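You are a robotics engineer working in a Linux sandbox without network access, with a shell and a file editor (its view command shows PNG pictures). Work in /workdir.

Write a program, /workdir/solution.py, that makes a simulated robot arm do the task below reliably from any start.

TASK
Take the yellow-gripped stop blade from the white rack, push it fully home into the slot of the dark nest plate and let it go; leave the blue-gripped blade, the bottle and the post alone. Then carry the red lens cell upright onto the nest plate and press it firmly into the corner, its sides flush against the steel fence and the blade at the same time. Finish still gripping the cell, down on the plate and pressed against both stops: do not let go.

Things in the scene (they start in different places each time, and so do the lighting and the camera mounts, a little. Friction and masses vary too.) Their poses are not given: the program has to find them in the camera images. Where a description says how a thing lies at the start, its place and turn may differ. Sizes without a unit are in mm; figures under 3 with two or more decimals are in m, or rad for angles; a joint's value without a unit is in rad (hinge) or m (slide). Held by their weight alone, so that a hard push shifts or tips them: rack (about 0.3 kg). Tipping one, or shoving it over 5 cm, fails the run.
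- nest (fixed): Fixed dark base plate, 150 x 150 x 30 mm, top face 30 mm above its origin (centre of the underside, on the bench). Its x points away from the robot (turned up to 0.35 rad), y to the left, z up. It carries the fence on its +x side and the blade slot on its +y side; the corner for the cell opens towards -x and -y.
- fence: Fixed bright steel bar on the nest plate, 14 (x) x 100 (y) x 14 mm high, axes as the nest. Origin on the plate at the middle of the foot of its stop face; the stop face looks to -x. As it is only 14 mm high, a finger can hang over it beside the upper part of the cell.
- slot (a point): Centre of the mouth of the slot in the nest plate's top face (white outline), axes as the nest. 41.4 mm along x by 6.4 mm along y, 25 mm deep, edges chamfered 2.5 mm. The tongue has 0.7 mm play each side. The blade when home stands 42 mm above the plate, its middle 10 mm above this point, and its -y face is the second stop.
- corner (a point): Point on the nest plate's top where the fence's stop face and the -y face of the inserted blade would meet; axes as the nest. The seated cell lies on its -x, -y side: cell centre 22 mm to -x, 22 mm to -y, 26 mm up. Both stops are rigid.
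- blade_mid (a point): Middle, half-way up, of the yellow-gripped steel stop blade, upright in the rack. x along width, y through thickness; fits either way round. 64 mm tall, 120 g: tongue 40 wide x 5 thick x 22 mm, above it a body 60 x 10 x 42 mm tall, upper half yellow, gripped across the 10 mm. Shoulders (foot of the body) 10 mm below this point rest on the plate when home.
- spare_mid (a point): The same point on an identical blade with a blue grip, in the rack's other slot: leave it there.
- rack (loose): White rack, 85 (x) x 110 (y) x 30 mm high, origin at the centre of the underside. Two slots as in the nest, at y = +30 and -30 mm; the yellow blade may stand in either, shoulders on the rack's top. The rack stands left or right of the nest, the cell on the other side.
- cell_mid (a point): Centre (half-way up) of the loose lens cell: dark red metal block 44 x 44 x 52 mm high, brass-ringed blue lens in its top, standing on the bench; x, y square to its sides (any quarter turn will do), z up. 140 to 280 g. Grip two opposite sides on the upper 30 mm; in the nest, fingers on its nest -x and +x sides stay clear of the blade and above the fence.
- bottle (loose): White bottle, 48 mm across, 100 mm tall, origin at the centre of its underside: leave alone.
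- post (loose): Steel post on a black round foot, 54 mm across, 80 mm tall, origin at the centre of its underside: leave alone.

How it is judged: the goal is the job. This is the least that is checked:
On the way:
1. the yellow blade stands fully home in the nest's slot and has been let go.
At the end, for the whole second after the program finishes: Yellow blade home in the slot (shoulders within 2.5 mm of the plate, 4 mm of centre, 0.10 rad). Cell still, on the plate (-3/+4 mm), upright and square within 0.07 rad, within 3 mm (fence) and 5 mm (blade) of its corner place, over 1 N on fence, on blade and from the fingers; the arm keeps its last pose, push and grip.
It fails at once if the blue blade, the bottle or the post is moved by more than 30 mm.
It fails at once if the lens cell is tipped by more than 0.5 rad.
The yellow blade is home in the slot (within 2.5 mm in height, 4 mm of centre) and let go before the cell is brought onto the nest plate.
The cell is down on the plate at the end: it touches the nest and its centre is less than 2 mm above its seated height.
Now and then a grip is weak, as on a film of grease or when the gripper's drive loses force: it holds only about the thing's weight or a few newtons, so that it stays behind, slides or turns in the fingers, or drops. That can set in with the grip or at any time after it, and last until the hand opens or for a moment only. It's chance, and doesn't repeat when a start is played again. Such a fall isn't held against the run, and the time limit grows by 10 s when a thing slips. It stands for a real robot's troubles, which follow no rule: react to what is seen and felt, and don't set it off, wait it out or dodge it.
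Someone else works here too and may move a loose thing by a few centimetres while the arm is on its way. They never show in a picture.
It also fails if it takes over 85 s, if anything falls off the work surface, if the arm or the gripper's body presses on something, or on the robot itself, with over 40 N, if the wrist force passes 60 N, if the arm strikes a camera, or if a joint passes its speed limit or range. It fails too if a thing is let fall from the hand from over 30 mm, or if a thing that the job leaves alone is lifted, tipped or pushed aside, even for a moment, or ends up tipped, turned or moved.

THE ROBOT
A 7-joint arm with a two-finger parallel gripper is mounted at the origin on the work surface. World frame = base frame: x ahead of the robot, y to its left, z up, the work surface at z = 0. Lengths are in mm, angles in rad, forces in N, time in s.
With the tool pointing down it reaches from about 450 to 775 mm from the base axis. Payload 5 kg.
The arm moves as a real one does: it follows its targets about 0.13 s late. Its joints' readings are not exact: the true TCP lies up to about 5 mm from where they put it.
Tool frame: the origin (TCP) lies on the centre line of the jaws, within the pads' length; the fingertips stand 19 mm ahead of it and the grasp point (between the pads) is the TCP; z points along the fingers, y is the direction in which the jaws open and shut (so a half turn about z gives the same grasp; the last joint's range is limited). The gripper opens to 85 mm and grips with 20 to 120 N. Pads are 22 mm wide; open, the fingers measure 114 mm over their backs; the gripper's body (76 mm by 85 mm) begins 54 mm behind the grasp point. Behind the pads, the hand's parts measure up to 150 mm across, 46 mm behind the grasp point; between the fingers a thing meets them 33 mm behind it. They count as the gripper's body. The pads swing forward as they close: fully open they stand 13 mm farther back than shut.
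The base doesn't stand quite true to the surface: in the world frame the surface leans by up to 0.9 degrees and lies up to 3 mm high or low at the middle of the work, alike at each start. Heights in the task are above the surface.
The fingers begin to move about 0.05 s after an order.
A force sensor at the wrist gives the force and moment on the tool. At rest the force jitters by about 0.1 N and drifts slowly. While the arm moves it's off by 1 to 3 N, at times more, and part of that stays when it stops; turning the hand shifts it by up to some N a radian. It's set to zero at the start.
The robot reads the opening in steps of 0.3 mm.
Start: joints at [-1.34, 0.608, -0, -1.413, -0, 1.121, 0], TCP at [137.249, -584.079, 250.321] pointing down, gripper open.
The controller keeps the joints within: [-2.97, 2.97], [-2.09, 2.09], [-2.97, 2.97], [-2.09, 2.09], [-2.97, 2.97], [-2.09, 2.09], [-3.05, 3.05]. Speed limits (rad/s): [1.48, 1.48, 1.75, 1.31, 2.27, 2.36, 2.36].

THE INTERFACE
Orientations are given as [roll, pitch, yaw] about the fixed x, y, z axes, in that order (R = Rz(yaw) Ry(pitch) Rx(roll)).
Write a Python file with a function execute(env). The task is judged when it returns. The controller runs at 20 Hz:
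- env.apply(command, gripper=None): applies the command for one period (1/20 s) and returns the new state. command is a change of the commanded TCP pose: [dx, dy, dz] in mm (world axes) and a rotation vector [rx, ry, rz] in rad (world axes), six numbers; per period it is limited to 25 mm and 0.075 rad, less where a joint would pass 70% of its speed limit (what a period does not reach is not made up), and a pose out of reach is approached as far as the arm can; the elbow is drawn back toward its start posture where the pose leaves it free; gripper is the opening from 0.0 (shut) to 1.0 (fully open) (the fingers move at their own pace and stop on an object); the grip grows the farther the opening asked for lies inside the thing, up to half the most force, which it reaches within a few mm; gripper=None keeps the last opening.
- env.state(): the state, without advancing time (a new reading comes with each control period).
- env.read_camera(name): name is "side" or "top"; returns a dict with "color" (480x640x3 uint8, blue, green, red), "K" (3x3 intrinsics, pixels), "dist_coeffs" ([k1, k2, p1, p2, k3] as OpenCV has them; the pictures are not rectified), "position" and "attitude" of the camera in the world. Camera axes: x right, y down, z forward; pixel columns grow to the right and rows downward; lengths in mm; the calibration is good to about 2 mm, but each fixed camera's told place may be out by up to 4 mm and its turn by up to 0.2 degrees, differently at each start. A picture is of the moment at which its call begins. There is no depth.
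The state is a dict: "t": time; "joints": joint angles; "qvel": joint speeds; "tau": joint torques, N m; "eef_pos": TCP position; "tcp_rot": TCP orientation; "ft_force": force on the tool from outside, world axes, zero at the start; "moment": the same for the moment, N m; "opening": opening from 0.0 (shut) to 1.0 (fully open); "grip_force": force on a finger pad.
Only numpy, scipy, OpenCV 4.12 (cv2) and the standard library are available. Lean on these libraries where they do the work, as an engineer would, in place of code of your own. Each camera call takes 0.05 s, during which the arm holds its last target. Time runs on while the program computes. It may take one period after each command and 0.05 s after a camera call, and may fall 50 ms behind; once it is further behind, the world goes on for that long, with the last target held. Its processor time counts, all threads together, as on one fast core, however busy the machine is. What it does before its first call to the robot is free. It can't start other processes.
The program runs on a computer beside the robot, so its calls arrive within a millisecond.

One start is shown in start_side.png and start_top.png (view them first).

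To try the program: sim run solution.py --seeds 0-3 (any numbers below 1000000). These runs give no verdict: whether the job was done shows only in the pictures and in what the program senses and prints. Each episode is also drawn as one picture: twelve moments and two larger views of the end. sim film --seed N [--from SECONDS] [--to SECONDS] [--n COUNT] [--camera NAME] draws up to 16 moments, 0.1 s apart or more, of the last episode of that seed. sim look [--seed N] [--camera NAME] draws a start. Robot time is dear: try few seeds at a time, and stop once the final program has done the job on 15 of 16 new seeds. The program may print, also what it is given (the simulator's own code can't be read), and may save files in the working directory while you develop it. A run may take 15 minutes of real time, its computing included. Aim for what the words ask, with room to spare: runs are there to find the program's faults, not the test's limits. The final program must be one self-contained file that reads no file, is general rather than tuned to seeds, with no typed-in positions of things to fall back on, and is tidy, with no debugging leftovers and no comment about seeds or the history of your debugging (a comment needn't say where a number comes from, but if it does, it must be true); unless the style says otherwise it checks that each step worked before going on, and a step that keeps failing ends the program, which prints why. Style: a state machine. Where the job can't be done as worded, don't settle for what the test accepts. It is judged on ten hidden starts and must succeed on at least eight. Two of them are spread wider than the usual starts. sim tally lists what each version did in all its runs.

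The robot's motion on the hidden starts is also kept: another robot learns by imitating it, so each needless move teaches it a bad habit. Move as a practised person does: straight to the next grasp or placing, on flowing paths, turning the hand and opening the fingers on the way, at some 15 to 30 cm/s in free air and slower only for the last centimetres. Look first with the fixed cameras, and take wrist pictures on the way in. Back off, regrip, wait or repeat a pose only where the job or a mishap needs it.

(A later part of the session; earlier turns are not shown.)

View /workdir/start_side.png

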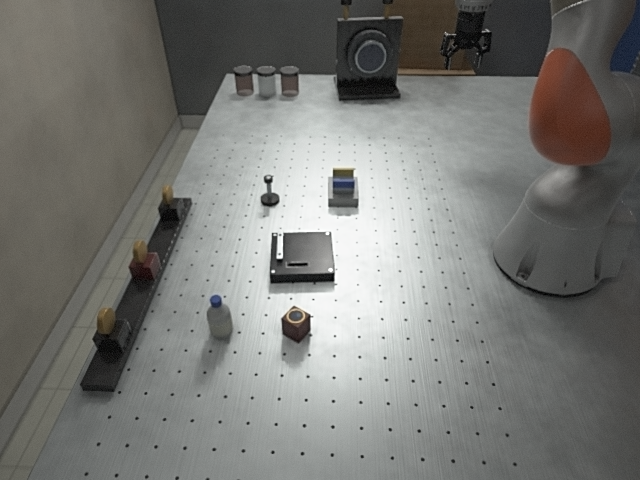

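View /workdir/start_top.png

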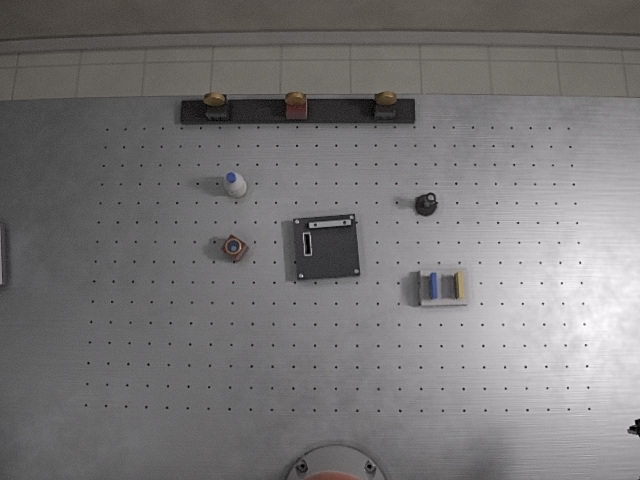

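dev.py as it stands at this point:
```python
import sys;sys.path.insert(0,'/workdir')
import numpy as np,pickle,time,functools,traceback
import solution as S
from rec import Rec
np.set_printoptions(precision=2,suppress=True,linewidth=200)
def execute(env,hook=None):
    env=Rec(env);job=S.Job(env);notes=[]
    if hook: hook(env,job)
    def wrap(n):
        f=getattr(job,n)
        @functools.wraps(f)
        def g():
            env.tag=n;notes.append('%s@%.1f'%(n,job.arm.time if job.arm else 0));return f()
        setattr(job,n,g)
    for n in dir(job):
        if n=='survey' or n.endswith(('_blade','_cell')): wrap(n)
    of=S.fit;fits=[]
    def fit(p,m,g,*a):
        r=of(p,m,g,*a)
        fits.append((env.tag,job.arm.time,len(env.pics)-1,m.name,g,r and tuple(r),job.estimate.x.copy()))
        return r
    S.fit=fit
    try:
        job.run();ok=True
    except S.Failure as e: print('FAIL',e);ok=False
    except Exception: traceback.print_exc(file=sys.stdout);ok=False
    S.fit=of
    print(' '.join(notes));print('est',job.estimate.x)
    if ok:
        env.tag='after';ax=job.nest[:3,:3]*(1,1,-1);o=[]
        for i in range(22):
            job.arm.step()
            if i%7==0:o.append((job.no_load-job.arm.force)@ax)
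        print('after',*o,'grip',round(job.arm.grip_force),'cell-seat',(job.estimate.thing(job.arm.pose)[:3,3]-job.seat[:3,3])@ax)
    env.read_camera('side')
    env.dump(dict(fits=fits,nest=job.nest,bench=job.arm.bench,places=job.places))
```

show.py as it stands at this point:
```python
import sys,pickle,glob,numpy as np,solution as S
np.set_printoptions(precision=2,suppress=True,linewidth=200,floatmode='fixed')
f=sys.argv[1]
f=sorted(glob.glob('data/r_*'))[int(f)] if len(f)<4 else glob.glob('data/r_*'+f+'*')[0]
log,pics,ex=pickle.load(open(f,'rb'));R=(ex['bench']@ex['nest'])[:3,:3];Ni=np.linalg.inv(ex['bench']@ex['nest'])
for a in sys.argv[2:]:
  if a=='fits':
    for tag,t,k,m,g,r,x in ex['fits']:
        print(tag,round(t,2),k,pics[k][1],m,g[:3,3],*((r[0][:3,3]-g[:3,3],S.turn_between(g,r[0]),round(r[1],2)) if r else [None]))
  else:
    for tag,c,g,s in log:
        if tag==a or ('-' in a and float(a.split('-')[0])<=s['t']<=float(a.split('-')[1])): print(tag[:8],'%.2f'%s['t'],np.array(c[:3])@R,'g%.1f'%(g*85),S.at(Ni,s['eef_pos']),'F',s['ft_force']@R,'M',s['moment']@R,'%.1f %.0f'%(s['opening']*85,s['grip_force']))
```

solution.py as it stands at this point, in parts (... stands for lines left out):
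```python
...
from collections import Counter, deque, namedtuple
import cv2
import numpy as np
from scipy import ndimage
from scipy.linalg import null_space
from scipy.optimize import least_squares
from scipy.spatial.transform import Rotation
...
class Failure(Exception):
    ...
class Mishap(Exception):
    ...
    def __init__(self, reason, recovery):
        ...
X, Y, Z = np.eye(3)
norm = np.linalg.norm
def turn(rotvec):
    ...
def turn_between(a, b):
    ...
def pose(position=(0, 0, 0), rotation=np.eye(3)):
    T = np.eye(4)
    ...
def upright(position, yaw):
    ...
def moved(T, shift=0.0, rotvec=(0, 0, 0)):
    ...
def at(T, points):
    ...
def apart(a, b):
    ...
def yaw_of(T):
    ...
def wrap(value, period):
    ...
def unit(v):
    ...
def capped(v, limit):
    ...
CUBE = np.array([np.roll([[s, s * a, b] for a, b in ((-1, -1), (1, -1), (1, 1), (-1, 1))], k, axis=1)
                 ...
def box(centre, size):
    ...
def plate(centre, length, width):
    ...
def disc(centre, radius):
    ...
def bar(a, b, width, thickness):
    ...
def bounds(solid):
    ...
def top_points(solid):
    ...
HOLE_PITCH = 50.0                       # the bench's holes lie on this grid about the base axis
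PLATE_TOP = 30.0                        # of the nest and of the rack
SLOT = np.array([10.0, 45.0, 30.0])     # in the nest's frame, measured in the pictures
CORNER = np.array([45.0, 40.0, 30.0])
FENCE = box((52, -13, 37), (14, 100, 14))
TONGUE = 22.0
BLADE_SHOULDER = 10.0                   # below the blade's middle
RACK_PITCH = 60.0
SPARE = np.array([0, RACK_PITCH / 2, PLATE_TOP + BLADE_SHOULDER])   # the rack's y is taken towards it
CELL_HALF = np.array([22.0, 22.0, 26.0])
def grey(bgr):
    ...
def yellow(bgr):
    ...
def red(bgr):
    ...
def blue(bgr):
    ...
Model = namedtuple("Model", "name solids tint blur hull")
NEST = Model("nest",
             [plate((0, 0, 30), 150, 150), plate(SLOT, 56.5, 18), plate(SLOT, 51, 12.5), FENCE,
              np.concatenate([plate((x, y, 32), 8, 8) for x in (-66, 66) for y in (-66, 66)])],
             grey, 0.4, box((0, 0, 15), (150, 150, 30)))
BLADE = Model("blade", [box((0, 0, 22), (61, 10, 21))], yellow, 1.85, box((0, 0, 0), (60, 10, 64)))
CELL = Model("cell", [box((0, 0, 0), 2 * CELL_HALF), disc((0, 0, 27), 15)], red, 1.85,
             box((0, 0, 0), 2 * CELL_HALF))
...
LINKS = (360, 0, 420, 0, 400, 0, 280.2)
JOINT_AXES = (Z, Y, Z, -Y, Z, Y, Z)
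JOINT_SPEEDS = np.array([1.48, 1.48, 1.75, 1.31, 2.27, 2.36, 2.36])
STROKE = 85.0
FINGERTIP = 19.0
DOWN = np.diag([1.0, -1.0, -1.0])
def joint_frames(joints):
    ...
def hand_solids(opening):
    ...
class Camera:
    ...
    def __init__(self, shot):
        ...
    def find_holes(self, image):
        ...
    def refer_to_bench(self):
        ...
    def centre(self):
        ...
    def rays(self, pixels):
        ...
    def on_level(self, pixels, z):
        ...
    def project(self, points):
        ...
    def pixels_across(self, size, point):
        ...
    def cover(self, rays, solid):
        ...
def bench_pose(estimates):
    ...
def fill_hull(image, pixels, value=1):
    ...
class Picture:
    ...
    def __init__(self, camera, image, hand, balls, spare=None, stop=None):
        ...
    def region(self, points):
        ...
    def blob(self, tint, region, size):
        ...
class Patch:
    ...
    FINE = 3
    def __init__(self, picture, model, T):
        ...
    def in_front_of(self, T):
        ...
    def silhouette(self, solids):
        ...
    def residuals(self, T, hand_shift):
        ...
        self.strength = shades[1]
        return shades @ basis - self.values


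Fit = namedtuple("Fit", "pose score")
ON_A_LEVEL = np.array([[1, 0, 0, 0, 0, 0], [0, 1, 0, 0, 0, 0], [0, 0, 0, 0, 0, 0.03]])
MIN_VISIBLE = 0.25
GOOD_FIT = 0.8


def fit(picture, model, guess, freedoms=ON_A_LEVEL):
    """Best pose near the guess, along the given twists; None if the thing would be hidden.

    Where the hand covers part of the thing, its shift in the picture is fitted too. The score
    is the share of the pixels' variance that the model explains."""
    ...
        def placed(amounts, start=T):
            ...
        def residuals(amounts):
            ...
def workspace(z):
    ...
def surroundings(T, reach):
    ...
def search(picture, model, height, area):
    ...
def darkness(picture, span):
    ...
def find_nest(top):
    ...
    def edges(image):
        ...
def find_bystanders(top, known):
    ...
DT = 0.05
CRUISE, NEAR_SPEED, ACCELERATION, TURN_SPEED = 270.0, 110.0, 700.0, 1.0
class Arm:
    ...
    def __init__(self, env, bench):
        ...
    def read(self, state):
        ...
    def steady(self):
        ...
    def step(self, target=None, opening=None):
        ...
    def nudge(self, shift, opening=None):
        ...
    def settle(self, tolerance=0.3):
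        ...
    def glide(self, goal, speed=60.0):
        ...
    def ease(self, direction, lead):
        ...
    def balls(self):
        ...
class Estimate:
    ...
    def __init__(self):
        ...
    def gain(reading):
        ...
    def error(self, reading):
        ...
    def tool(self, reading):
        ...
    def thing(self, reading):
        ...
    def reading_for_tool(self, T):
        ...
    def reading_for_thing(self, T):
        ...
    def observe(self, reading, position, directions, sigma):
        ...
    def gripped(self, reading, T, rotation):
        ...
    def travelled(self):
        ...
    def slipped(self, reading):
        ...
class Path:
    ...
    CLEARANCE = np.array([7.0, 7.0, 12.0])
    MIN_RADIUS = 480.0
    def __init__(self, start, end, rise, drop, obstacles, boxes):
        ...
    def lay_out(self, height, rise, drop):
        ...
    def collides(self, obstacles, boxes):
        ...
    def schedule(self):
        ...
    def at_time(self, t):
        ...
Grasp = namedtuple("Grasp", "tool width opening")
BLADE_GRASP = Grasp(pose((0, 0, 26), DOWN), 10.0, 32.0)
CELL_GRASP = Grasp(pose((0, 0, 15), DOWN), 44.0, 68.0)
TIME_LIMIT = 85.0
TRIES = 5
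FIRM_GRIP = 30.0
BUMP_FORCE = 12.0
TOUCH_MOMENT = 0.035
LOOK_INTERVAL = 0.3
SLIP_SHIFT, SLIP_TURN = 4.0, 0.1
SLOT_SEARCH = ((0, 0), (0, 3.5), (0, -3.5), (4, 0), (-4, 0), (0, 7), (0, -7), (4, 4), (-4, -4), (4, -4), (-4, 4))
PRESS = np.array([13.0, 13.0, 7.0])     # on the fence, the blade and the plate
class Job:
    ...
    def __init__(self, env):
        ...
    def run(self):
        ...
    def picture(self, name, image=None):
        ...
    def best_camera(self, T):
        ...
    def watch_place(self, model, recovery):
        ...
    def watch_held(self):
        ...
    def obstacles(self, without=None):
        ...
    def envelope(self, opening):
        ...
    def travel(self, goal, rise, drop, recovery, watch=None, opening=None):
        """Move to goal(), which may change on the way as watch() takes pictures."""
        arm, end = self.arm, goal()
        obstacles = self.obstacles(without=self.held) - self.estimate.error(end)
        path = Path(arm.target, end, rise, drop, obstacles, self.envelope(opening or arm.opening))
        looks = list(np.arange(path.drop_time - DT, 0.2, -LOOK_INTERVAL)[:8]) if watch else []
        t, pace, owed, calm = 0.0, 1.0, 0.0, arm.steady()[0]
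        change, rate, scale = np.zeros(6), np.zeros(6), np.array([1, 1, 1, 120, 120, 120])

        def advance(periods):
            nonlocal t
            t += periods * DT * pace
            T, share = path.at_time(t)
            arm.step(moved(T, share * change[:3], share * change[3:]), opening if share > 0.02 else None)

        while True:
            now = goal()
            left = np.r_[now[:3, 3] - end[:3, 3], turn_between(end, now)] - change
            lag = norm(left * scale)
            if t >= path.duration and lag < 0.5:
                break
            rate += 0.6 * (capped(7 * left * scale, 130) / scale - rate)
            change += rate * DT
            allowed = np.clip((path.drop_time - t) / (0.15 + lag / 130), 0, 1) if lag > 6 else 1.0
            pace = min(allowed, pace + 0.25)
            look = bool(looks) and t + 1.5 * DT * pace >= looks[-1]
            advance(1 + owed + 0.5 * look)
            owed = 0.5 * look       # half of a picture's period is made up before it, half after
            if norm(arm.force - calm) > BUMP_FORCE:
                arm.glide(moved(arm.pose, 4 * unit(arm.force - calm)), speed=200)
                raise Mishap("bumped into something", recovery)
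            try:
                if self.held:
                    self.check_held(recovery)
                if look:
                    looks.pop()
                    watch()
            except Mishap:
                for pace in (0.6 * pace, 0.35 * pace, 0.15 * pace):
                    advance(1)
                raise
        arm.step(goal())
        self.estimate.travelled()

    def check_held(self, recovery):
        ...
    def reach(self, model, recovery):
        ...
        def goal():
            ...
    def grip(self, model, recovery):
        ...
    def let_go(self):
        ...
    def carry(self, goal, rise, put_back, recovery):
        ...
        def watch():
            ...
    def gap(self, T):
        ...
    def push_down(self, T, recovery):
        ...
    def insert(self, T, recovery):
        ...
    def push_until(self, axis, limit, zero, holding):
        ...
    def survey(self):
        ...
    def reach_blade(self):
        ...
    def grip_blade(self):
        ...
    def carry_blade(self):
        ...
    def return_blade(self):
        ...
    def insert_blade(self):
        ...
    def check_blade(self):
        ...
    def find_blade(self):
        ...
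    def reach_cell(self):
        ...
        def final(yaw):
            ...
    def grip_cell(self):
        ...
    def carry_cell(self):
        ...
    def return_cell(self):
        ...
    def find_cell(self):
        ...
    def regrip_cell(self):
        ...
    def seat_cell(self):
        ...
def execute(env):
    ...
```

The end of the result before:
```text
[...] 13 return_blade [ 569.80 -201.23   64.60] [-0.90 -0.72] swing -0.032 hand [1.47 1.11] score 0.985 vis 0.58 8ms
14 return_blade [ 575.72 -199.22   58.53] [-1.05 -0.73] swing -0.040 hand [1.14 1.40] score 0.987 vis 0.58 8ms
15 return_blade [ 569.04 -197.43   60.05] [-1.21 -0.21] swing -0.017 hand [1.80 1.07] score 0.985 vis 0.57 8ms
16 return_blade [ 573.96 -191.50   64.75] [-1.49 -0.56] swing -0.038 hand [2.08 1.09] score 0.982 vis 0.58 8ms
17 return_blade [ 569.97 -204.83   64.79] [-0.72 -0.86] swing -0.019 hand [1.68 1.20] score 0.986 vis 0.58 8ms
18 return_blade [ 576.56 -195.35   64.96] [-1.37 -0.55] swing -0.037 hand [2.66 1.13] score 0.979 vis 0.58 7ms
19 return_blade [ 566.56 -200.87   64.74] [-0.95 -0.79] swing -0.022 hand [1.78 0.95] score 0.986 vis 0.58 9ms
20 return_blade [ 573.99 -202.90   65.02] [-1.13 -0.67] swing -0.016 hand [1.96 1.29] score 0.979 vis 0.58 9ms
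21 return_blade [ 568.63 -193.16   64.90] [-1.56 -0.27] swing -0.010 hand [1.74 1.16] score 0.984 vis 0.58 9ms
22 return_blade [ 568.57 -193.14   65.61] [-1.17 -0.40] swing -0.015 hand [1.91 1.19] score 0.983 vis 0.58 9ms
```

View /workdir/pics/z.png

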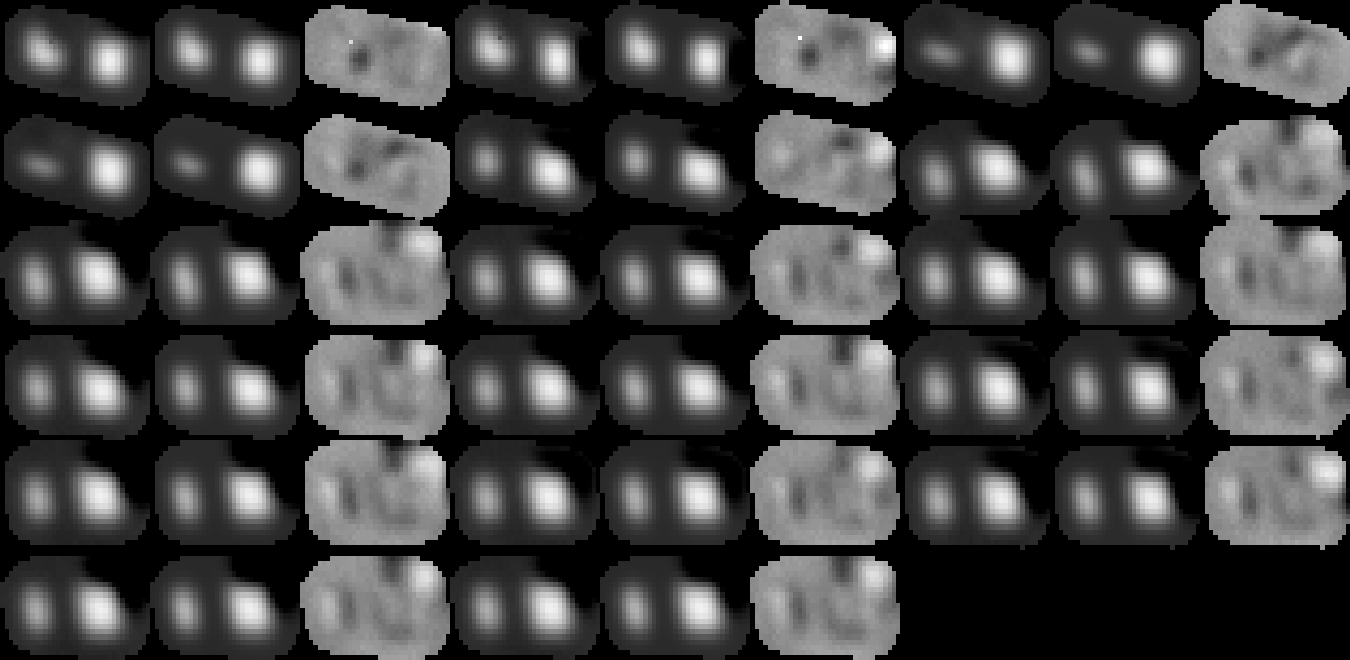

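```bash
cd /workdir; python3 - <<'E'
s=open('solution.py').read()
s=s.replace("GOOD_FIT = 0.8\n","GOOD_FIT = 0.87\n")
s=s.replace("looks = list(np.arange(path.drop_time - DT, 0.2, -LOOK_INTERVAL)[:8]) if watch else []","""looks = np.linspace(path.drop_time - DT, 0.25, max(2, round(path.drop_time / LOOK_INTERVAL)))
        looks = list(looks[:6]) if watch else []""")
open('solution.py','w').write(s)
E
sim run dev.py --seeds 2; python3 show.py -1 fits grip_blade insert_blade grip_cell seat_cell
```

```text
seed 2: ran (22.22 s, 0.17 s of it while the program computed)
  peaks (forces smoothed over 0.04 s; joint_speed as a share of its limit): {'wrist_N': 29.25, 'joint_speed': 0.59}; upsets: ['cell was moved 19 mm at 11.1 s']
  printed:
    survey@0.0 reach_blade@0.1 grip_blade@3.4 carry_blade@4.4 insert_blade@6.9 check_blade@9.1 reach_cell@9.1 grip_cell@12.2 carry_cell@13.4 seat_cell@16.2
    est [-0.45 -0.89 -0.05 -2.01 -1.27 -0.08 -0.08 -0.   15.15]
    after [12.36 12.32  8.  ] [12.4  12.56  8.03] [12.32 12.51  8.01] [12.18 12.48  7.99] grip 62 cell-seat [ 0.24  1.59 -0.35]
    REC /workdir/data/r_1799222277633637046.pkl
seed 2 drawn, picture: /workdir/pics/film_17_2.png
1 run
survey 0.1 1 side nest [620.00  18.00   0.00] [-0.91  0.88  0.00] [ 0.00  0.00 -0.03] 0.8
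survey 0.1 1 side blade [ 580.11 -200.59   40.00] [-0.81  0.37  0.00] [ 0.00  0.00 -0.01] 0.99
survey 0.1 1 side cell [525.79 310.27  26.00] [-2.42 -3.29  0.00] [0.00 0.00 0.24] 0.97
survey 0.1 1 side cell [525.79 310.27  26.00] [-2.42 -3.29  0.00] [ 0.00  0.00 -0.55] 0.97
reach_blade 1.37 2 top blade [ 579.30 -200.22   40.00] [ 0.21 -0.05  0.00] [ 0.00  0.00 -0.00] 0.99
reach_blade 1.67 3 top blade [ 579.30 -200.22   40.00] [ 0.26 -0.13  0.00] [ 0.00  0.00 -0.00] 0.99
reach_blade 1.92 4 top blade [ 579.30 -200.22   40.00] [ 0.23 -0.07  0.00] [ 0.00  0.00 -0.00] 0.99
reach_blade 2.22 5 top blade [ 579.30 -200.22   40.00] [ 0.21 -0.07  0.00] [ 0.00  0.00 -0.00] 0.99
reach_blade 2.52 6 side blade [ 579.30 -200.22   40.00] [0.22 0.57 0.00] [ 0.00  0.00 -0.01] 1.0
reach_blade 2.77 7 side blade [ 579.30 -200.22   40.00] [0.22 0.47 0.00] [0.00 0.00 0.01] 0.99
carry_blade 5.22 8 side blade [ 581.34 -192.47  146.51] [-0.14  0.36 -0.58] [ 0.00  0.01 -0.00] 0.99
carry_blade 5.52 9 side blade [ 590.77 -154.15  208.04] [ 0.30 -0.25  0.46] [ 0.00  0.00 -0.00] 0.99
carry_blade 5.82 10 side blade [608.17 -81.18 215.87] [-0.37 -0.54  0.79] [ 0.01  0.02 -0.00] 0.99
carry_blade 6.12 11 side blade [626.74  -3.85 214.34] [ 0.16 -0.54  0.82] [0.00 0.01 0.00] 0.99
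carry_blade 6.37 12 side blade [637.48  40.68 179.26] [ 0.11 -0.77  1.03] [0.01 0.02 0.00] 0.98
carry_blade 6.67 13 side blade [641.19  57.88 104.68] [-0.64 -0.55  0.52] [0.00 0.01 0.00] 0.99
insert_blade 6.97 14 side blade [641.09  59.14  69.64] [-1.49  0.01 -0.28] [ 0.01  0.03 -0.00] 0.98
check_blade 9.12 15 side blade [641.31  59.27  40.00] [ 0.90 -0.26 -0.11] [0.00 0.00 0.00] 0.98
reach_cell 10.02 16 top cell [523.38 306.98  26.00] [ 0.12 -0.13  0.00] [0.00 0.00 0.01] 0.97
reach_cell 10.32 17 side cell [523.38 306.98  26.00] [0.68 0.81 0.00] [ 0.00  0.00 -0.01] 0.97
reach_cell 10.62 18 side cell [523.38 306.98  26.00] [0.82 0.83 0.00] [ 0.00  0.00 -0.01] 0.97
reach_cell 10.92 19 side cell [523.38 306.98  26.00] [0.76 0.90 0.00] [ 0.00  0.00 -0.01] 0.97
reach_cell 11.22 20 side cell [523.38 306.98  26.00] [17.29 -7.86  0.00] [0.00 0.00 1.56] 0.96
reach_cell 11.52 21 side cell [540.67 299.12  26.00] [ 0.04 -0.05  0.00] [ 0.00  0.00 -0.00] 0.96
carry_cell 13.97 22 side cell [542.37 293.72  90.25] [ 1.35  0.26 -0.14] [0.00 0.00 0.00] 0.98
carry_cell 14.22 23 side cell [552.47 265.07 143.97] [ 0.97  0.44 -0.34] [0.00 0.00 0.00] 0.98
carry_cell 14.52 24 side cell [575.91 195.41 156.78] [ 0.61  0.48 -0.44] [0.00 0.00 0.00] 0.99
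carry_cell 14.77 25 side cell [597.32 132.01 156.91] [ 0.13  0.29 -0.31] [0.00 0.00 0.00] 0.99
carry_cell 15.07 26 side cell [622.25  58.49 148.33] [ 0.23 -0.26  0.36] [0.00 0.00 0.00] 1.0
carry_cell 15.32 27 side cell [632.66  26.91 102.75] [ 0.14 -0.74  0.90] [0.00 0.00 0.00] 0.99
grip_bla 3.47 [0.00 0.00 0.00] g27.7 [  23.22 -221.47   66.12] F [0.35 0.07 0.05] M [0.01 0.00 0.01] 31.9 0
grip_bla 3.52 [0.00 0.00 0.00] g26.5 [  23.23 -221.46   66.06] F [0.58 0.25 0.18] M [0.00 0.01 0.01] 28.1 0
grip_bla 3.57 [0.00 0.00 0.00] g25.3 [  23.23 -221.47   66.01] F [ 0.32 -0.01  0.21] M [0.00 0.00 0.01] 26.6 0
grip_bla 3.62 [0.00 0.00 0.00] g24.1 [  23.24 -221.47   66.00] F [0.36 0.06 0.43] M [-0.00  0.01  0.01] 25.4 0
grip_bla 3.67 [0.00 0.00 0.00] g22.9 [  23.24 -221.46   65.99] F [0.56 0.04 0.44] M [0.00 0.01 0.00] 24.2 0
grip_bla 3.72 [0.00 0.00 0.00] g21.7 [  23.26 -221.46   66.00] F [ 0.32 -0.12  0.31] M [-0.00  0.01  0.01] 23.1 0
grip_bla 3.77 [0.00 0.00 0.00] g20.5 [  23.25 -221.46   66.00] F [ 0.30 -0.03  0.30] M [0.00 0.01 0.00] 21.9 0
grip_bla 3.82 [0.00 0.00 0.00] g19.3 [  23.24 -221.48   65.99] F [ 0.33 -0.03  0.40] M [0.00 0.01 0.00] 20.7 0
grip_bla 3.87 [0.00 0.00 0.00] g18.1 [  23.25 -221.46   65.99] F [ 0.54 -0.08  0.37] M [ 0.00  0.02 -0.00] 19.5 0
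grip_bla 3.92 [0.00 0.00 0.00] g16.9 [  23.25 -221.45   65.99] F [ 0.24 -0.06  0.23] M [-0.01  0.01  0.01] 18.0 0
grip_bla 3.97 [0.00 0.00 0.00] g15.7 [  23.25 -221.46   66.00] F [ 0.32 -0.16  0.36] M [ 0.00  0.01 -0.00] 16.8 0
grip_bla 4.02 [0.00 0.00 0.00] g14.5 [  23.25 -221.47   65.99] F [ 0.21 -0.06  0.11] M [0.01 0.03 0.02] 15.7 0
grip_bla 4.07 [0.00 0.00 0.00] g13.3 [  23.25 -221.46   66.00] F [ 0.58 -0.03  0.20] M [-0.01  0.03  0.01] 14.5 0
grip_bla 4.12 [0.00 0.00 0.00] g12.1 [  23.24 -221.44   65.99] F [ 0.54  0.49 -0.05] M [ 0.11 -0.00  0.01] 13.3 0
grip_bla 4.17 [-0.02  1.33  0.00] g13.3 [  23.25 -221.42   66.00] F [ 0.34  0.32 -0.54] M [ 0.21  0.01 -0.01] 12.1 1
grip_bla 4.22 [-0.01  0.57  0.00] g13.3 [  23.24 -221.08   65.99] F [0.33 0.06 0.29] M [-0.01  0.01  0.00] 13.3 0
grip_bla 4.27 [0.00 0.00 0.00] g11.4 [  23.23 -220.48   65.99] F [0.62 0.40 0.21] M [ 0.00  0.02 -0.00] 13.3 0
grip_bla 4.32 [0.00 0.00 0.00] g9.5 [  23.21 -219.99   65.99] F [0.33 0.55 0.28] M [0.03 0.02 0.01] 11.5 0
grip_bla 4.37 [0.00 0.00 0.00] g0.0 [  23.22 -219.69   65.99] F [ 0.50 -0.16  0.05] M [-0.07  0.02  0.01] 9.8 12
grip_bla 4.42 [0.00 0.00 0.00] g0.0 [  23.28 -219.65   66.09] F [0.90 0.03 1.87] M [-0.05  0.06  0.00] 8.9 59
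insert_b 6.97 [0.00 0.00 0.00] g0.0 [ 8.70 47.54 95.41] F [-0.03  0.04 -1.89] M [ 0.01  0.02 -0.01] 8.9 58
insert_b 7.07 [ 0.07  0.02 -0.77] g0.0 [ 8.77 47.66 94.04] F [-0.11 -0.18 -1.00] M [0.00 0.01 0.00] 8.9 58
insert_b 7.12 [ 0.13  0.03 -1.43] g0.0 [ 8.84 47.71 93.63] F [-0.01 -0.02 -0.59] M [ 0.01  0.02 -0.00] 8.9 59
insert_b 7.17 [ 0.07  0.02 -0.77] g0.0 [ 8.94 47.73 92.90] F [ 0.03  0.13 -0.75] M [-0.01  0.01 -0.00] 8.9 58
insert_b 7.22 [-0.00 -0.00 -0.55] g0.0 [ 9.00 47.75 91.99] F [-0.39  0.26 -1.06] M [-0.01  0.01 -0.00] 8.9 58
insert_b 7.27 [-0.00 -0.00 -0.55] g0.0 [ 9.04 47.75 91.19] F [-0.47 -0.10 -0.78] M [-0.01  0.01 -0.01] 8.9 58
insert_b 7.32 [-0.00 -0.00 -0.55] g0.0 [ 9.07 47.76 90.50] F [-0.77 -0.29 -1.21] M [0.02 0.01 0.00] 8.9 58
insert_b 7.37 [-0.00 -0.00 -0.55] g0.0 [ 9.09 47.76 89.89] F [-0.48  0.45 -1.13] M [ 0.01  0.01 -0.01] 8.9 58
insert_b 7.42 [-0.00 -0.00 -0.55] g0.0 [ 9.10 47.77 89.32] F [ 0.06  0.30 -1.24] M [ 0.00  0.01 -0.01] 8.9 58
insert_b 7.47 [-0.00 -0.00 -0.55] g0.0 [ 9.10 47.77 88.76] F [-0.20  0.27 -1.26] M [ 0.01  0.00 -0.00] 8.9 58
insert_b 7.52 [-0.00 -0.00 -0.55] g0.0 [ 9.11 47.77 88.21] F [-0.08  0.21 -1.40] M [ 0.00  0.01 -0.01] 8.9 58
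insert_b 7.57 [-0.00 -0.00 -0.55] g0.0 [ 9.10 47.77 87.65] F [-0.42  0.08 -0.98] M [ 0.00  0.01 -0.01] 8.9 58
insert_b 7.62 [-0.00 -0.00 -0.55] g0.0 [ 9.11 47.77 87.11] F [ 0.00 -0.23 -0.93] M [ 0.01  0.01 -0.01] 8.9 58
insert_b 7.67 [-0.00 -0.00 -0.55] g0.0 [ 9.11 47.77 86.56] F [-0.02  0.09 -1.28] M [ 0.01  0.01 -0.01] 8.9 58
insert_b 7.72 [-0.00 -0.00 -0.55] g0.0 [ 9.11 47.77 86.00] F [ 0.11  0.00 -1.68] M [ 0.01  0.02 -0.01] 8.9 58
insert_b 7.77 [-0.00 -0.00 -0.55] g0.0 [ 9.11 47.77 85.45] F [-0.31  0.08 -1.42] M [-0.00  0.01 -0.00] 8.9 58
insert_b 7.82 [-0.00 -0.00 -0.55] g0.0 [ 9.11 47.77 84.90] F [-0.27  0.15 -1.22] M [-0.00  0.00 -0.01] 8.9 58
insert_b 7.87 [-0.00 -0.00 -0.55] g0.0 [ 9.11 47.78 84.35] F [-0.37  0.01 -1.22] M [ 0.01  0.02 -0.00] 8.9 58
insert_b 7.92 [-0.00 -0.00 -0.55] g0.0 [ 9.11 47.77 83.80] F [-0.05 -0.21 -1.18] M [ 0.00 -0.00 -0.01] 8.9 58
insert_b 7.97 [-0.00 -0.00 -0.55] g0.0 [ 9.12 47.82 83.26] F [ 0.16  0.55 -0.86] M [0.17 0.02 0.01] 8.9 58
insert_b 8.02 [-0.00 -0.00 -1.40] g0.0 [ 9.11 47.82 82.70] F [ 0.16  0.35 -0.58] M [0.14 0.01 0.02] 8.9 58
insert_b 8.07 [-0.00 -0.00 -1.40] g0.0 [ 9.14 47.82 81.91] F [-0.27  1.02 -0.21] M [0.12 0.01 0.01] 8.9 58
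insert_b 8.12 [-0.00  0.01 -1.40] g0.0 [ 9.14 47.84 80.82] F [ 0.02  0.89 -0.35] M [0.13 0.01 0.01] 8.9 58
insert_b 8.17 [ 0.00  0.01 -1.40] g0.0 [ 9.14 47.84 79.58] F [ 0.16  0.23 -0.99] M [0.16 0.00 0.00] 8.9 58
insert_b 8.22 [-0.00 -0.00 -1.40] g0.0 [ 9.12 47.83 78.24] F [-0.22  0.54 -1.08] M [0.14 0.01 0.00] 8.9 58
insert_b 8.27 [-0.00 -0.00 -1.40] g0.0 [ 9.12 47.84 76.87] F [-0.52  0.53 -1.20] M [0.15 0.01 0.01] 8.9 58
insert_b 8.32 [-0.00 -0.00 -1.40] g0.0 [ 9.11 47.84 75.48] F [ 0.07  0.72 -1.21] M [0.14 0.02 0.02] 8.9 58
insert_b 8.37 [-0.00 -0.00 -1.40] g0.0 [ 9.11 47.86 74.08] F [-0.25  0.70 -0.92] M [0.15 0.01 0.01] 8.9 58
insert_b 8.42 [-0.00 -0.00 -1.40] g0.0 [ 9.11 47.84 72.69] F [ 0.56  0.59 -1.16] M [0.15 0.01 0.02] 8.9 58
insert_b 8.47 [ 0.00  0.00 -1.40] g0.0 [ 9.11 47.85 71.29] F [ 0.83  0.55 -1.07] M [0.16 0.02 0.02] 8.9 58
insert_b 8.52 [ 0.01  0.01 -1.40] g0.0 [ 9.11 47.85 69.89] F [ 0.14  0.38 -1.02] M [0.15 0.02 0.01] 8.9 58
insert_b 8.57 [-0.00 -0.00 -0.55] g0.0 [ 9.12 47.86 68.51] F [ 0.06  0.46 -1.59] M [0.18 0.01 0.01] 8.9 58
insert_b 8.62 [-0.00 -0.00 -0.55] g0.0 [ 9.09 47.86 67.34] F [-0.15  0.30 -1.62] M [0.19 0.00 0.03] 8.9 58
insert_b 8.67 [-0.00 -0.00 -0.55] g0.0 [ 9.10 47.86 66.48] F [ 0.18  0.74 -1.08] M [0.17 0.01 0.02] 8.9 58
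insert_b 8.72 [-0.00 -0.00 -0.55] g0.0 [ 9.10 47.86 65.78] F [ 0.06  0.59 -1.46] M [0.17 0.00 0.01] 8.9 58
insert_b 8.77 [-0.00 -0.00 -0.55] g0.0 [ 9.25 47.91 65.54] F [-3.56 -1.10 22.94] M [-0.25  0.91 -0.01] 8.9 62
insert_b 8.82 [-0.14 -0.04  1.30] g0.0 [ 9.47 48.00 65.47] F [-5.14 -1.91 33.07] M [-0.43  1.33 -0.00] 8.9 64
insert_b 8.87 [-0.22 -0.08 -0.07] g0.0 [ 9.51 48.02 65.55] F [-2.64 -0.78 22.36] M [-0.20  0.76 -0.00] 8.9 62
insert_b 8.92 [-0.09 -0.03  0.08] g0.0 [ 9.48 48.00 65.61] F [ 0.81  0.16 14.99] M [ 0.09  0.06 -0.02] 8.9 61
insert_b 8.97 [0.00 0.00 0.06] g0.0 [ 9.43 47.97 65.63] F [ 2.19  0.70 11.29] M [ 0.17 -0.23 -0.00] 8.9 60
insert_b 9.02 [0.00 0.00 0.00] g24.0 [ 9.31 47.91 65.63] F [ 1.97  0.51 10.38] M [ 0.14 -0.22  0.00] 8.9 60
insert_b 9.07 [0.00 0.00 0.00] g24.0 [ 8.94 47.76 65.37] F [-0.03 -0.16 -0.27] M [ 0.01  0.03 -0.00] 14.8 0
insert_b 9.12 [0.00 0.00 0.00] g24.0 [ 8.76 47.69 65.23] F [-0.02  0.30  0.27] M [ 0.00  0.01 -0.00] 22.2 0
grip_cel 12.27 [0.00 0.00 0.00] g63.8 [-153.03  250.26   41.20] F [ 0.29 -0.19 -0.04] M [0.01 0.01 0.01] 68.0 0
grip_cel 12.32 [0.00 0.00 0.00] g62.6 [-153.02  250.27   41.13] F [ 0.05 -0.22 -0.09] M [ 0.00  0.01 -0.01] 64.1 0
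grip_cel 12.37 [0.00 0.00 0.00] g61.4 [-153.01  250.28   41.09] F [ 0.10 -0.15 -0.10] M [0.02 0.01 0.00] 62.7 0
grip_cel 12.42 [0.00 0.00 0.00] g60.2 [-153.02  250.29   41.08] F [ 0.28 -0.10 -0.03] M [0.00 0.01 0.01] 61.5 0
grip_cel 12.47 [0.00 0.00 0.00] g59.0 [-153.01  250.28   41.07] F [ 0.24 -0.30 -0.08] M [ 0.01  0.01 -0.00] 60.3 0
grip_cel 12.52 [0.00 0.00 0.00] g57.8 [-153.00  250.29   41.08] F [ 0.22 -0.20 -0.08] M [ 0.01  0.02 -0.00] 59.1 0
grip_cel 12.57 [0.00 0.00 0.00] g56.6 [-153.00  250.28   41.07] F [ 0.36 -0.22 -0.21] M [0.02 0.02 0.01] 57.9 0
grip_cel 12.62 [0.00 0.00 0.00] g55.4 [-153.01  250.28   41.06] F [ 0.30 -0.00 -0.01] M [ 0.01  0.01 -0.00] 56.8 0
grip_cel 12.67 [0.00 0.00 0.00] g54.2 [-153.01  250.29   41.06] F [ 0.07 -0.32 -0.21] M [0.01 0.03 0.01] 55.6 0
grip_cel 12.72 [0.00 0.00 0.00] g53.0 [-153.01  250.28   41.06] F [ 0.16 -0.16  0.00] M [0.01 0.00 0.01] 54.1 0
grip_cel 12.77 [0.00 0.00 0.00] g51.8 [-153.01  250.29   41.07] F [ 0.21 -0.15 -0.01] M [0.01 0.00 0.00] 52.9 0
grip_cel 12.82 [0.00 0.00 0.00] g50.6 [-153.01  250.29   41.06] F [ 0.15 -0.29 -0.06] M [0.01 0.01 0.01] 51.7 0
grip_cel 12.87 [0.00 0.00 0.00] g49.4 [-153.01  250.29   41.07] F [ 0.08 -0.10  0.17] M [0.01 0.02 0.01] 50.5 0
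grip_cel 12.92 [0.00 0.00 0.00] g48.2 [-153.00  250.29   41.08] F [ 0.14 -0.22 -0.03] M [0.02 0.01 0.01] 49.4 0
grip_cel 12.97 [0.00 0.00 0.00] g47.0 [-153.01  250.29   41.07] F [ 0.24 -0.26  0.10] M [ 0.01  0.01 -0.00] 48.2 0
grip_cel 13.02 [0.00 0.00 0.00] g45.8 [-153.00  250.29   41.08] F [ 0.23 -0.36 -0.06] M [0.01 0.02 0.00] 47.0 0
grip_cel 13.07 [0.00 0.00 0.00] g44.6 [-153.01  250.29   41.06] F [ 0.36 -0.11 -0.31] M [0.01 0.01 0.00] 45.8 0
grip_cel 13.12 [0.00 0.00 0.00] g43.4 [-153.02  250.29   41.07] F [ 0.05 -0.29 -0.12] M [0.00 0.01 0.01] 44.6 0
grip_cel 13.17 [0.00 0.00 0.00] g42.2 [-152.98  250.32   41.11] F [-0.14 -0.52  1.56] M [-0.03  0.05  0.01] 43.8 12
grip_cel 13.22 [-0.08 -0.04  0.00] g43.8 [-152.91  250.39   41.23] F [ 0.10 -0.29  5.03] M [-0.01  0.02  0.00] 43.2 49
grip_cel 13.27 [-0.03 -0.02  0.00] g43.8 [-153.00  250.30   41.11] F [-0.13 -0.12 -1.55] M [0.01 0.01 0.01] 43.8 4
grip_cel 13.32 [0.00 0.00 0.00] g43.5 [-153.03  250.27   41.08] F [ 0.27 -0.08  0.15] M [ 0.04 -0.04  0.00] 43.8 3
grip_cel 13.37 [0.00 0.00 0.00] g0.0 [-153.04  250.27   41.11] F [ 0.31 -0.17  1.00] M [ 0.04 -0.09  0.01] 43.8 9
grip_cel 13.42 [0.00 0.00 0.00] g0.0 [-152.96  250.36   41.28] F [ 0.33 -0.47  4.88] M [ 0.03 -0.05  0.00] 42.9 61
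seat_cel 16.22 [-0.00 -0.00 -0.35] g0.0 [20.58 16.68 74.24] F [ 0.06 -0.43 -1.11] M [0.01 0.01 0.02] 42.9 61
seat_cel 16.27 [-0.00 -0.00 -0.35] g0.0 [20.62 16.71 74.12] F [ 0.23 -0.42 -1.43] M [ 0.01 -0.00  0.01] 42.9 61
seat_cel 16.32 [-0.00 -0.00 -0.35] g0.0 [20.62 16.72 73.89] F [ 0.05 -0.32 -1.27] M [ 0.01  0.01 -0.01] 42.9 61
seat_cel 16.37 [-0.00 -0.00 -0.35] g0.0 [20.62 16.72 73.60] F [ 0.11 -0.39 -1.27] M [0.00 0.00 0.00] 42.9 61
seat_cel 16.42 [-0.00 -0.00 -0.35] g0.0 [20.64 16.72 73.28] F [ 0.17 -0.28 -1.39] M [ 0.01  0.00 -0.00] 42.9 61
seat_cel 16.47 [-0.00 -0.00 -0.35] g0.0 [20.63 16.72 72.94] F [ 0.21 -0.46 -1.53] M [0.01 0.01 0.00] 42.9 61
seat_cel 16.52 [-0.00 -0.00 -0.35] g0.0 [20.63 16.72 72.59] F [ 0.32 -0.41 -1.47] M [ 0.00 -0.00  0.00] 42.9 61
seat_cel 16.57 [-0.00 -0.00 -0.35] g0.0 [20.63 16.72 72.24] F [ 0.23 -0.31 -1.31] M [ 0.01  0.01 -0.00] 42.9 61
seat_cel 16.62 [-0.00 -0.00 -0.35] g0.0 [20.63 16.73 71.90] F [-0.39 -0.15 -1.68] M [ 0.01  0.01 -0.01] 42.9 61
seat_cel 16.67 [-0.00 -0.00 -0.35] g0.0 [20.62 16.72 71.54] F [ 0.05 -0.26 -1.89] M [ 0.02 -0.01  0.01] 42.9 61
seat_cel 16.72 [-0.00 -0.00 -0.35] g0.0 [20.67 16.76 71.31] F [-1.70 -0.70 10.80] M [-0.15  0.32 -0.00] 42.9 62
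seat_cel 16.77 [0.00 0.00 0.63] g0.0 [20.83 16.80 71.27] F [-2.70 -1.19 15.86] M [-0.27  0.56  0.01] 42.9 63
seat_cel 16.82 [0.00 0.00 0.00] g0.0 [20.88 16.81 71.30] F [-1.90 -1.10 11.28] M [-0.20  0.41  0.00] 42.9 63
seat_cel 16.87 [0.00 0.35 0.08] g0.0 [20.87 16.82 71.33] F [-1.05 -1.18  8.63] M [-0.18  0.22  0.01] 42.9 62
seat_cel 16.92 [0.00 0.35 0.06] g0.0 [20.85 16.85 71.33] F [-0.37 -2.17  6.95] M [-0.40  0.12 -0.01] 42.9 62
seat_cel 16.97 [0.00 0.35 0.04] g0.0 [20.87 17.01 71.35] F [ 0.31 -1.97  4.99] M [-0.36  0.01  0.01] 42.9 62
seat_cel 17.02 [0.00 0.35 0.03] g0.0 [20.85 17.28 71.36] F [ 0.43 -1.42  3.79] M [-0.31 -0.03  0.00] 42.9 62
seat_cel 17.07 [0.00 0.35 0.02] g0.0 [20.82 17.61 71.36] F [ 0.10 -1.07  2.93] M [-0.27 -0.02  0.01] 42.9 62
seat_cel 17.12 [0.00 0.35 0.01] g0.0 [20.80 17.97 71.37] F [ 0.04 -0.86  2.79] M [-0.25 -0.04  0.00] 42.9 62
seat_cel 17.17 [0.00 0.35 0.01] g0.0 [20.79 18.32 71.39] F [-0.39 -1.29  2.48] M [-0.22 -0.04  0.01] 42.9 62
seat_cel 17.22 [0.00 0.35 0.01] g0.0 [20.77 18.66 71.38] F [-0.17 -0.97  2.25] M [-0.22 -0.04  0.01] 42.9 62
seat_cel 17.27 [0.00 0.35 0.01] g0.0 [20.77 19.01 71.39] F [ 0.07 -1.06  1.99] M [-0.20 -0.04  0.00] 42.9 62
seat_cel 17.32 [0.00 0.35 0.00] g0.0 [20.76 19.36 71.39] F [-0.09 -0.85  2.13] M [-0.20 -0.03  0.00] 42.9 62
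seat_cel 17.37 [0.00 0.35 0.00] g0.0 [20.77 19.72 71.39] F [-0.18 -0.68  2.16] M [-0.20 -0.04  0.00] 42.9 62
seat_cel 17.42 [0.00 0.35 0.00] g0.0 [20.76 20.07 71.40] F [-0.07 -0.91  1.89] M [-0.20 -0.04  0.00] 42.9 62
seat_cel 17.47 [0.00 0.35 0.00] g0.0 [20.76 20.42 71.40] F [-0.08 -1.11  1.38] M [-0.19 -0.04  0.01] 42.9 62
seat_cel 17.52 [ 0.00  0.35 -0.00] g0.0 [20.75 20.76 71.39] F [ 0.20 -1.23  1.88] M [-0.24 -0.04 -0.00] 42.9 62
seat_cel 17.57 [0.00 0.35 0.00] g0.0 [20.75 21.09 71.39] F [ 0.14 -1.14  1.74] M [-0.23 -0.05  0.00] 42.9 62
seat_cel 17.62 [0.00 0.35 0.00] g0.0 [20.75 21.45 71.40] F [ 0.26 -1.37  2.07] M [-0.24 -0.05  0.00] 42.9 62
seat_cel 17.67 [0.00 0.35 0.00] g0.0 [20.76 21.80 71.41] F [ 0.02 -1.34  1.76] M [-0.25 -0.04 -0.01] 42.9 62
seat_cel 17.72 [0.00 0.35 0.00] g0.0 [20.75 21.99 71.39] F [-0.10 -5.73  3.50] M [-1.16 -0.00  0.02] 42.9 61
seat_cel 17.77 [ 0.00 -0.80  0.02] g0.0 [20.76 22.09 71.40] F [-0.22 -7.25  4.14] M [-1.55  0.05  0.04] 42.9 61
seat_cel 17.82 [0.00 0.00 0.02] g0.0 [20.78 22.05 71.40] F [ 0.06 -5.75  2.97] M [-1.16  0.01  0.05] 42.9 61
seat_cel 17.87 [ 0.35 -0.02  0.01] g0.0 [20.80 22.00 71.40] F [ 0.13 -4.19  2.35] M [-0.88 -0.04  0.05] 42.9 62
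seat_cel 17.92 [ 0.35 -0.01  0.01] g0.0 [20.82 21.98 71.41] F [-1.49 -4.20  3.31] M [-0.81  0.26  0.04] 42.9 61
seat_cel 17.97 [ 0.35 -0.01  0.01] g0.0 [21.01 21.97 71.42] F [-1.20 -3.68  2.82] M [-0.74  0.25  0.03] 42.9 61
seat_cel 18.02 [ 0.35 -0.00  0.01] g0.0 [21.28 21.97 71.42] F [-1.20 -3.83  2.86] M [-0.71  0.23  0.04] 42.9 61
seat_cel 18.07 [ 0.35 -0.00  0.01] g0.0 [21.60 21.96 71.42] F [-1.01 -3.44  2.77] M [-0.68  0.23  0.04] 42.9 61
seat_cel 18.12 [ 0.35 -0.00  0.01] g0.0 [21.93 21.96 71.43] F [-0.97 -3.09  2.42] M [-0.67  0.21  0.03] 42.9 61
seat_cel 18.17 [0.35 0.00 0.01] g0.0 [22.27 21.95 71.43] F [-0.80 -3.11  2.33] M [-0.67  0.21  0.03] 42.9 61
seat_cel 18.22 [0.35 0.00 0.01] g0.0 [22.62 21.96 71.43] F [-0.90 -2.91  2.37] M [-0.66  0.20  0.04] 42.9 61
seat_cel 18.27 [0.35 0.00 0.01] g0.0 [22.96 21.94 71.42] F [-1.14 -2.81  2.29] M [-0.65  0.21  0.02] 42.9 61
seat_cel 18.32 [0.35 0.00 0.01] g0.0 [23.31 21.96 71.44] F [-0.81 -2.74  2.01] M [-0.66  0.20  0.02] 42.9 61
seat_cel 18.37 [0.35 0.00 0.00] g0.0 [23.66 21.95 71.44] F [-1.15 -2.90  2.28] M [-0.66  0.20  0.04] 42.9 61
seat_cel 18.42 [0.35 0.00 0.01] g0.0 [24.01 21.95 71.45] F [-1.36 -3.17  1.79] M [-0.66  0.20  0.03] 42.9 61
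seat_cel 18.47 [0.35 0.00 0.00] g0.0 [24.36 21.96 71.45] F [-1.33 -2.90  2.23] M [-0.67  0.19  0.03] 42.9 61
seat_cel 18.52 [0.35 0.00 0.00] g0.0 [24.67 21.95 71.44] F [-5.22 -2.81  4.63] M [-0.66  0.99 -0.02] 42.9 62
seat_cel 18.57 [0.35 0.00 0.02] g0.0 [24.75 21.95 71.45] F [-8.66 -3.25  7.99] M [-0.75  1.74 -0.03] 42.9 62
seat_cel 18.62 [ 0.35 -0.00  0.05] g0.0 [24.84 21.96 71.46] F [-12.74  -3.87  11.17] M [-0.83  2.55 -0.05] 42.9 62
seat_cel 18.67 [-1.19 -0.01  0.08] g0.0 [24.91 21.97 71.49] F [-14.73  -3.88  12.87] M [-0.86  3.08 -0.08] 43.2 63
seat_cel 18.72 [-0.00 -0.01  0.09] g0.0 [24.86 21.98 71.49] F [-9.97 -3.61  7.21] M [-0.77  2.07 -0.06] 42.9 62
seat_cel 18.77 [0.05 0.14 0.01] g0.0 [24.81 21.98 71.51] F [-6.34 -3.10  2.66] M [-0.67  1.34 -0.03] 42.9 61
seat_cel 18.82 [ 0.10  0.15 -0.02] g0.0 [24.78 22.00 71.52] F [-5.05 -3.45  0.90] M [-0.77  1.07 -0.04] 42.9 61
seat_cel 18.87 [ 0.12  0.15 -0.04] g0.0 [24.76 22.02 71.51] F [-5.33 -4.30  1.60] M [-0.97  1.13 -0.04] 42.9 61
seat_cel 18.92 [ 0.12  0.13 -0.03] g0.0 [24.76 22.04 71.51] F [-7.01 -5.72  3.71] M [-1.25  1.44 -0.04] 42.9 61
seat_cel 18.97 [ 0.09  0.11 -0.02] g0.0 [24.78 22.09 71.51] F [-8.44 -6.77  5.85] M [-1.53  1.74 -0.04] 42.9 62
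seat_cel 19.02 [0.07 0.10 0.00] g0.0 [24.82 22.12 71.51] F [-9.88 -8.06  7.62] M [-1.76  2.04 -0.04] 42.9 62
seat_cel 19.07 [0.05 0.08 0.02] g0.0 [24.83 22.16 71.51] F [-11.06  -9.23   9.36] M [-1.96  2.27 -0.05] 42.9 62
seat_cel 19.12 [0.03 0.06 0.03] g0.0 [24.86 22.18 71.52] F [-11.81  -9.91  10.04] M [-2.13  2.44 -0.04] 42.9 62
seat_cel 19.17 [0.02 0.05 0.04] g0.0 [24.87 22.21 71.52] F [-12.33 -10.45  10.27] M [-2.23  2.54 -0.02] 42.9 62
seat_cel 19.22 [0.01 0.04 0.04] g0.0 [24.89 22.23 71.54] F [-12.41 -10.81   9.77] M [-2.33  2.58 -0.02] 42.9 62
seat_cel 19.27 [0.01 0.04 0.03] g0.0 [24.89 22.25 71.55] F [-12.43 -11.10   9.54] M [-2.40  2.59 -0.01] 42.9 62
seat_cel 19.32 [0.01 0.03 0.03] g0.0 [24.89 22.26 71.55] F [-12.16 -11.10   9.02] M [-2.44  2.59 -0.02] 42.9 62
seat_cel 19.37 [0.01 0.03 0.03] g0.0 [24.90 22.28 71.57] F [-12.05 -11.53   8.26] M [-2.49  2.56 -0.00] 42.9 62
seat_cel 19.42 [0.02 0.03 0.02] g0.0 [24.89 22.30 71.57] F [-12.07 -11.49   7.79] M [-2.53  2.56 -0.02] 42.9 62
seat_cel 19.47 [0.02 0.03 0.02] g0.0 [24.89 22.31 71.58] F [-11.85 -11.59   7.59] M [-2.56  2.57 -0.00] 42.9 62
seat_cel 19.52 [0.02 0.02 0.02] g0.0 [24.90 22.31 71.59] F [-11.90 -11.74   7.17] M [-2.59  2.56 -0.01] 42.9 62
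seat_cel 19.57 [0.02 0.02 0.01] g0.0 [24.91 22.33 71.59] F [-12.21 -11.76   6.90] M [-2.61  2.57  0.01] 42.9 62
seat_cel 19.62 [0.01 0.02 0.01] g0.0 [24.91 22.34 71.60] F [-12.37 -12.19   6.93] M [-2.67  2.60  0.01] 42.9 62
seat_cel 19.67 [0.01 0.02 0.01] g0.0 [24.92 22.34 71.61] F [-12.25 -12.29   6.95] M [-2.69  2.62  0.00] 42.9 62
seat_cel 19.72 [0.01 0.01 0.01] g0.0 [24.92 22.36 71.60] F [-12.11 -12.45   6.83] M [-2.74  2.63  0.01] 42.9 62
seat_cel 19.77 [0.01 0.01 0.01] g0.0 [24.93 22.36 71.62] F [-12.30 -12.18   6.84] M [-2.74  2.64  0.00] 42.9 62
```

View /workdir/pics/film_17_2.png

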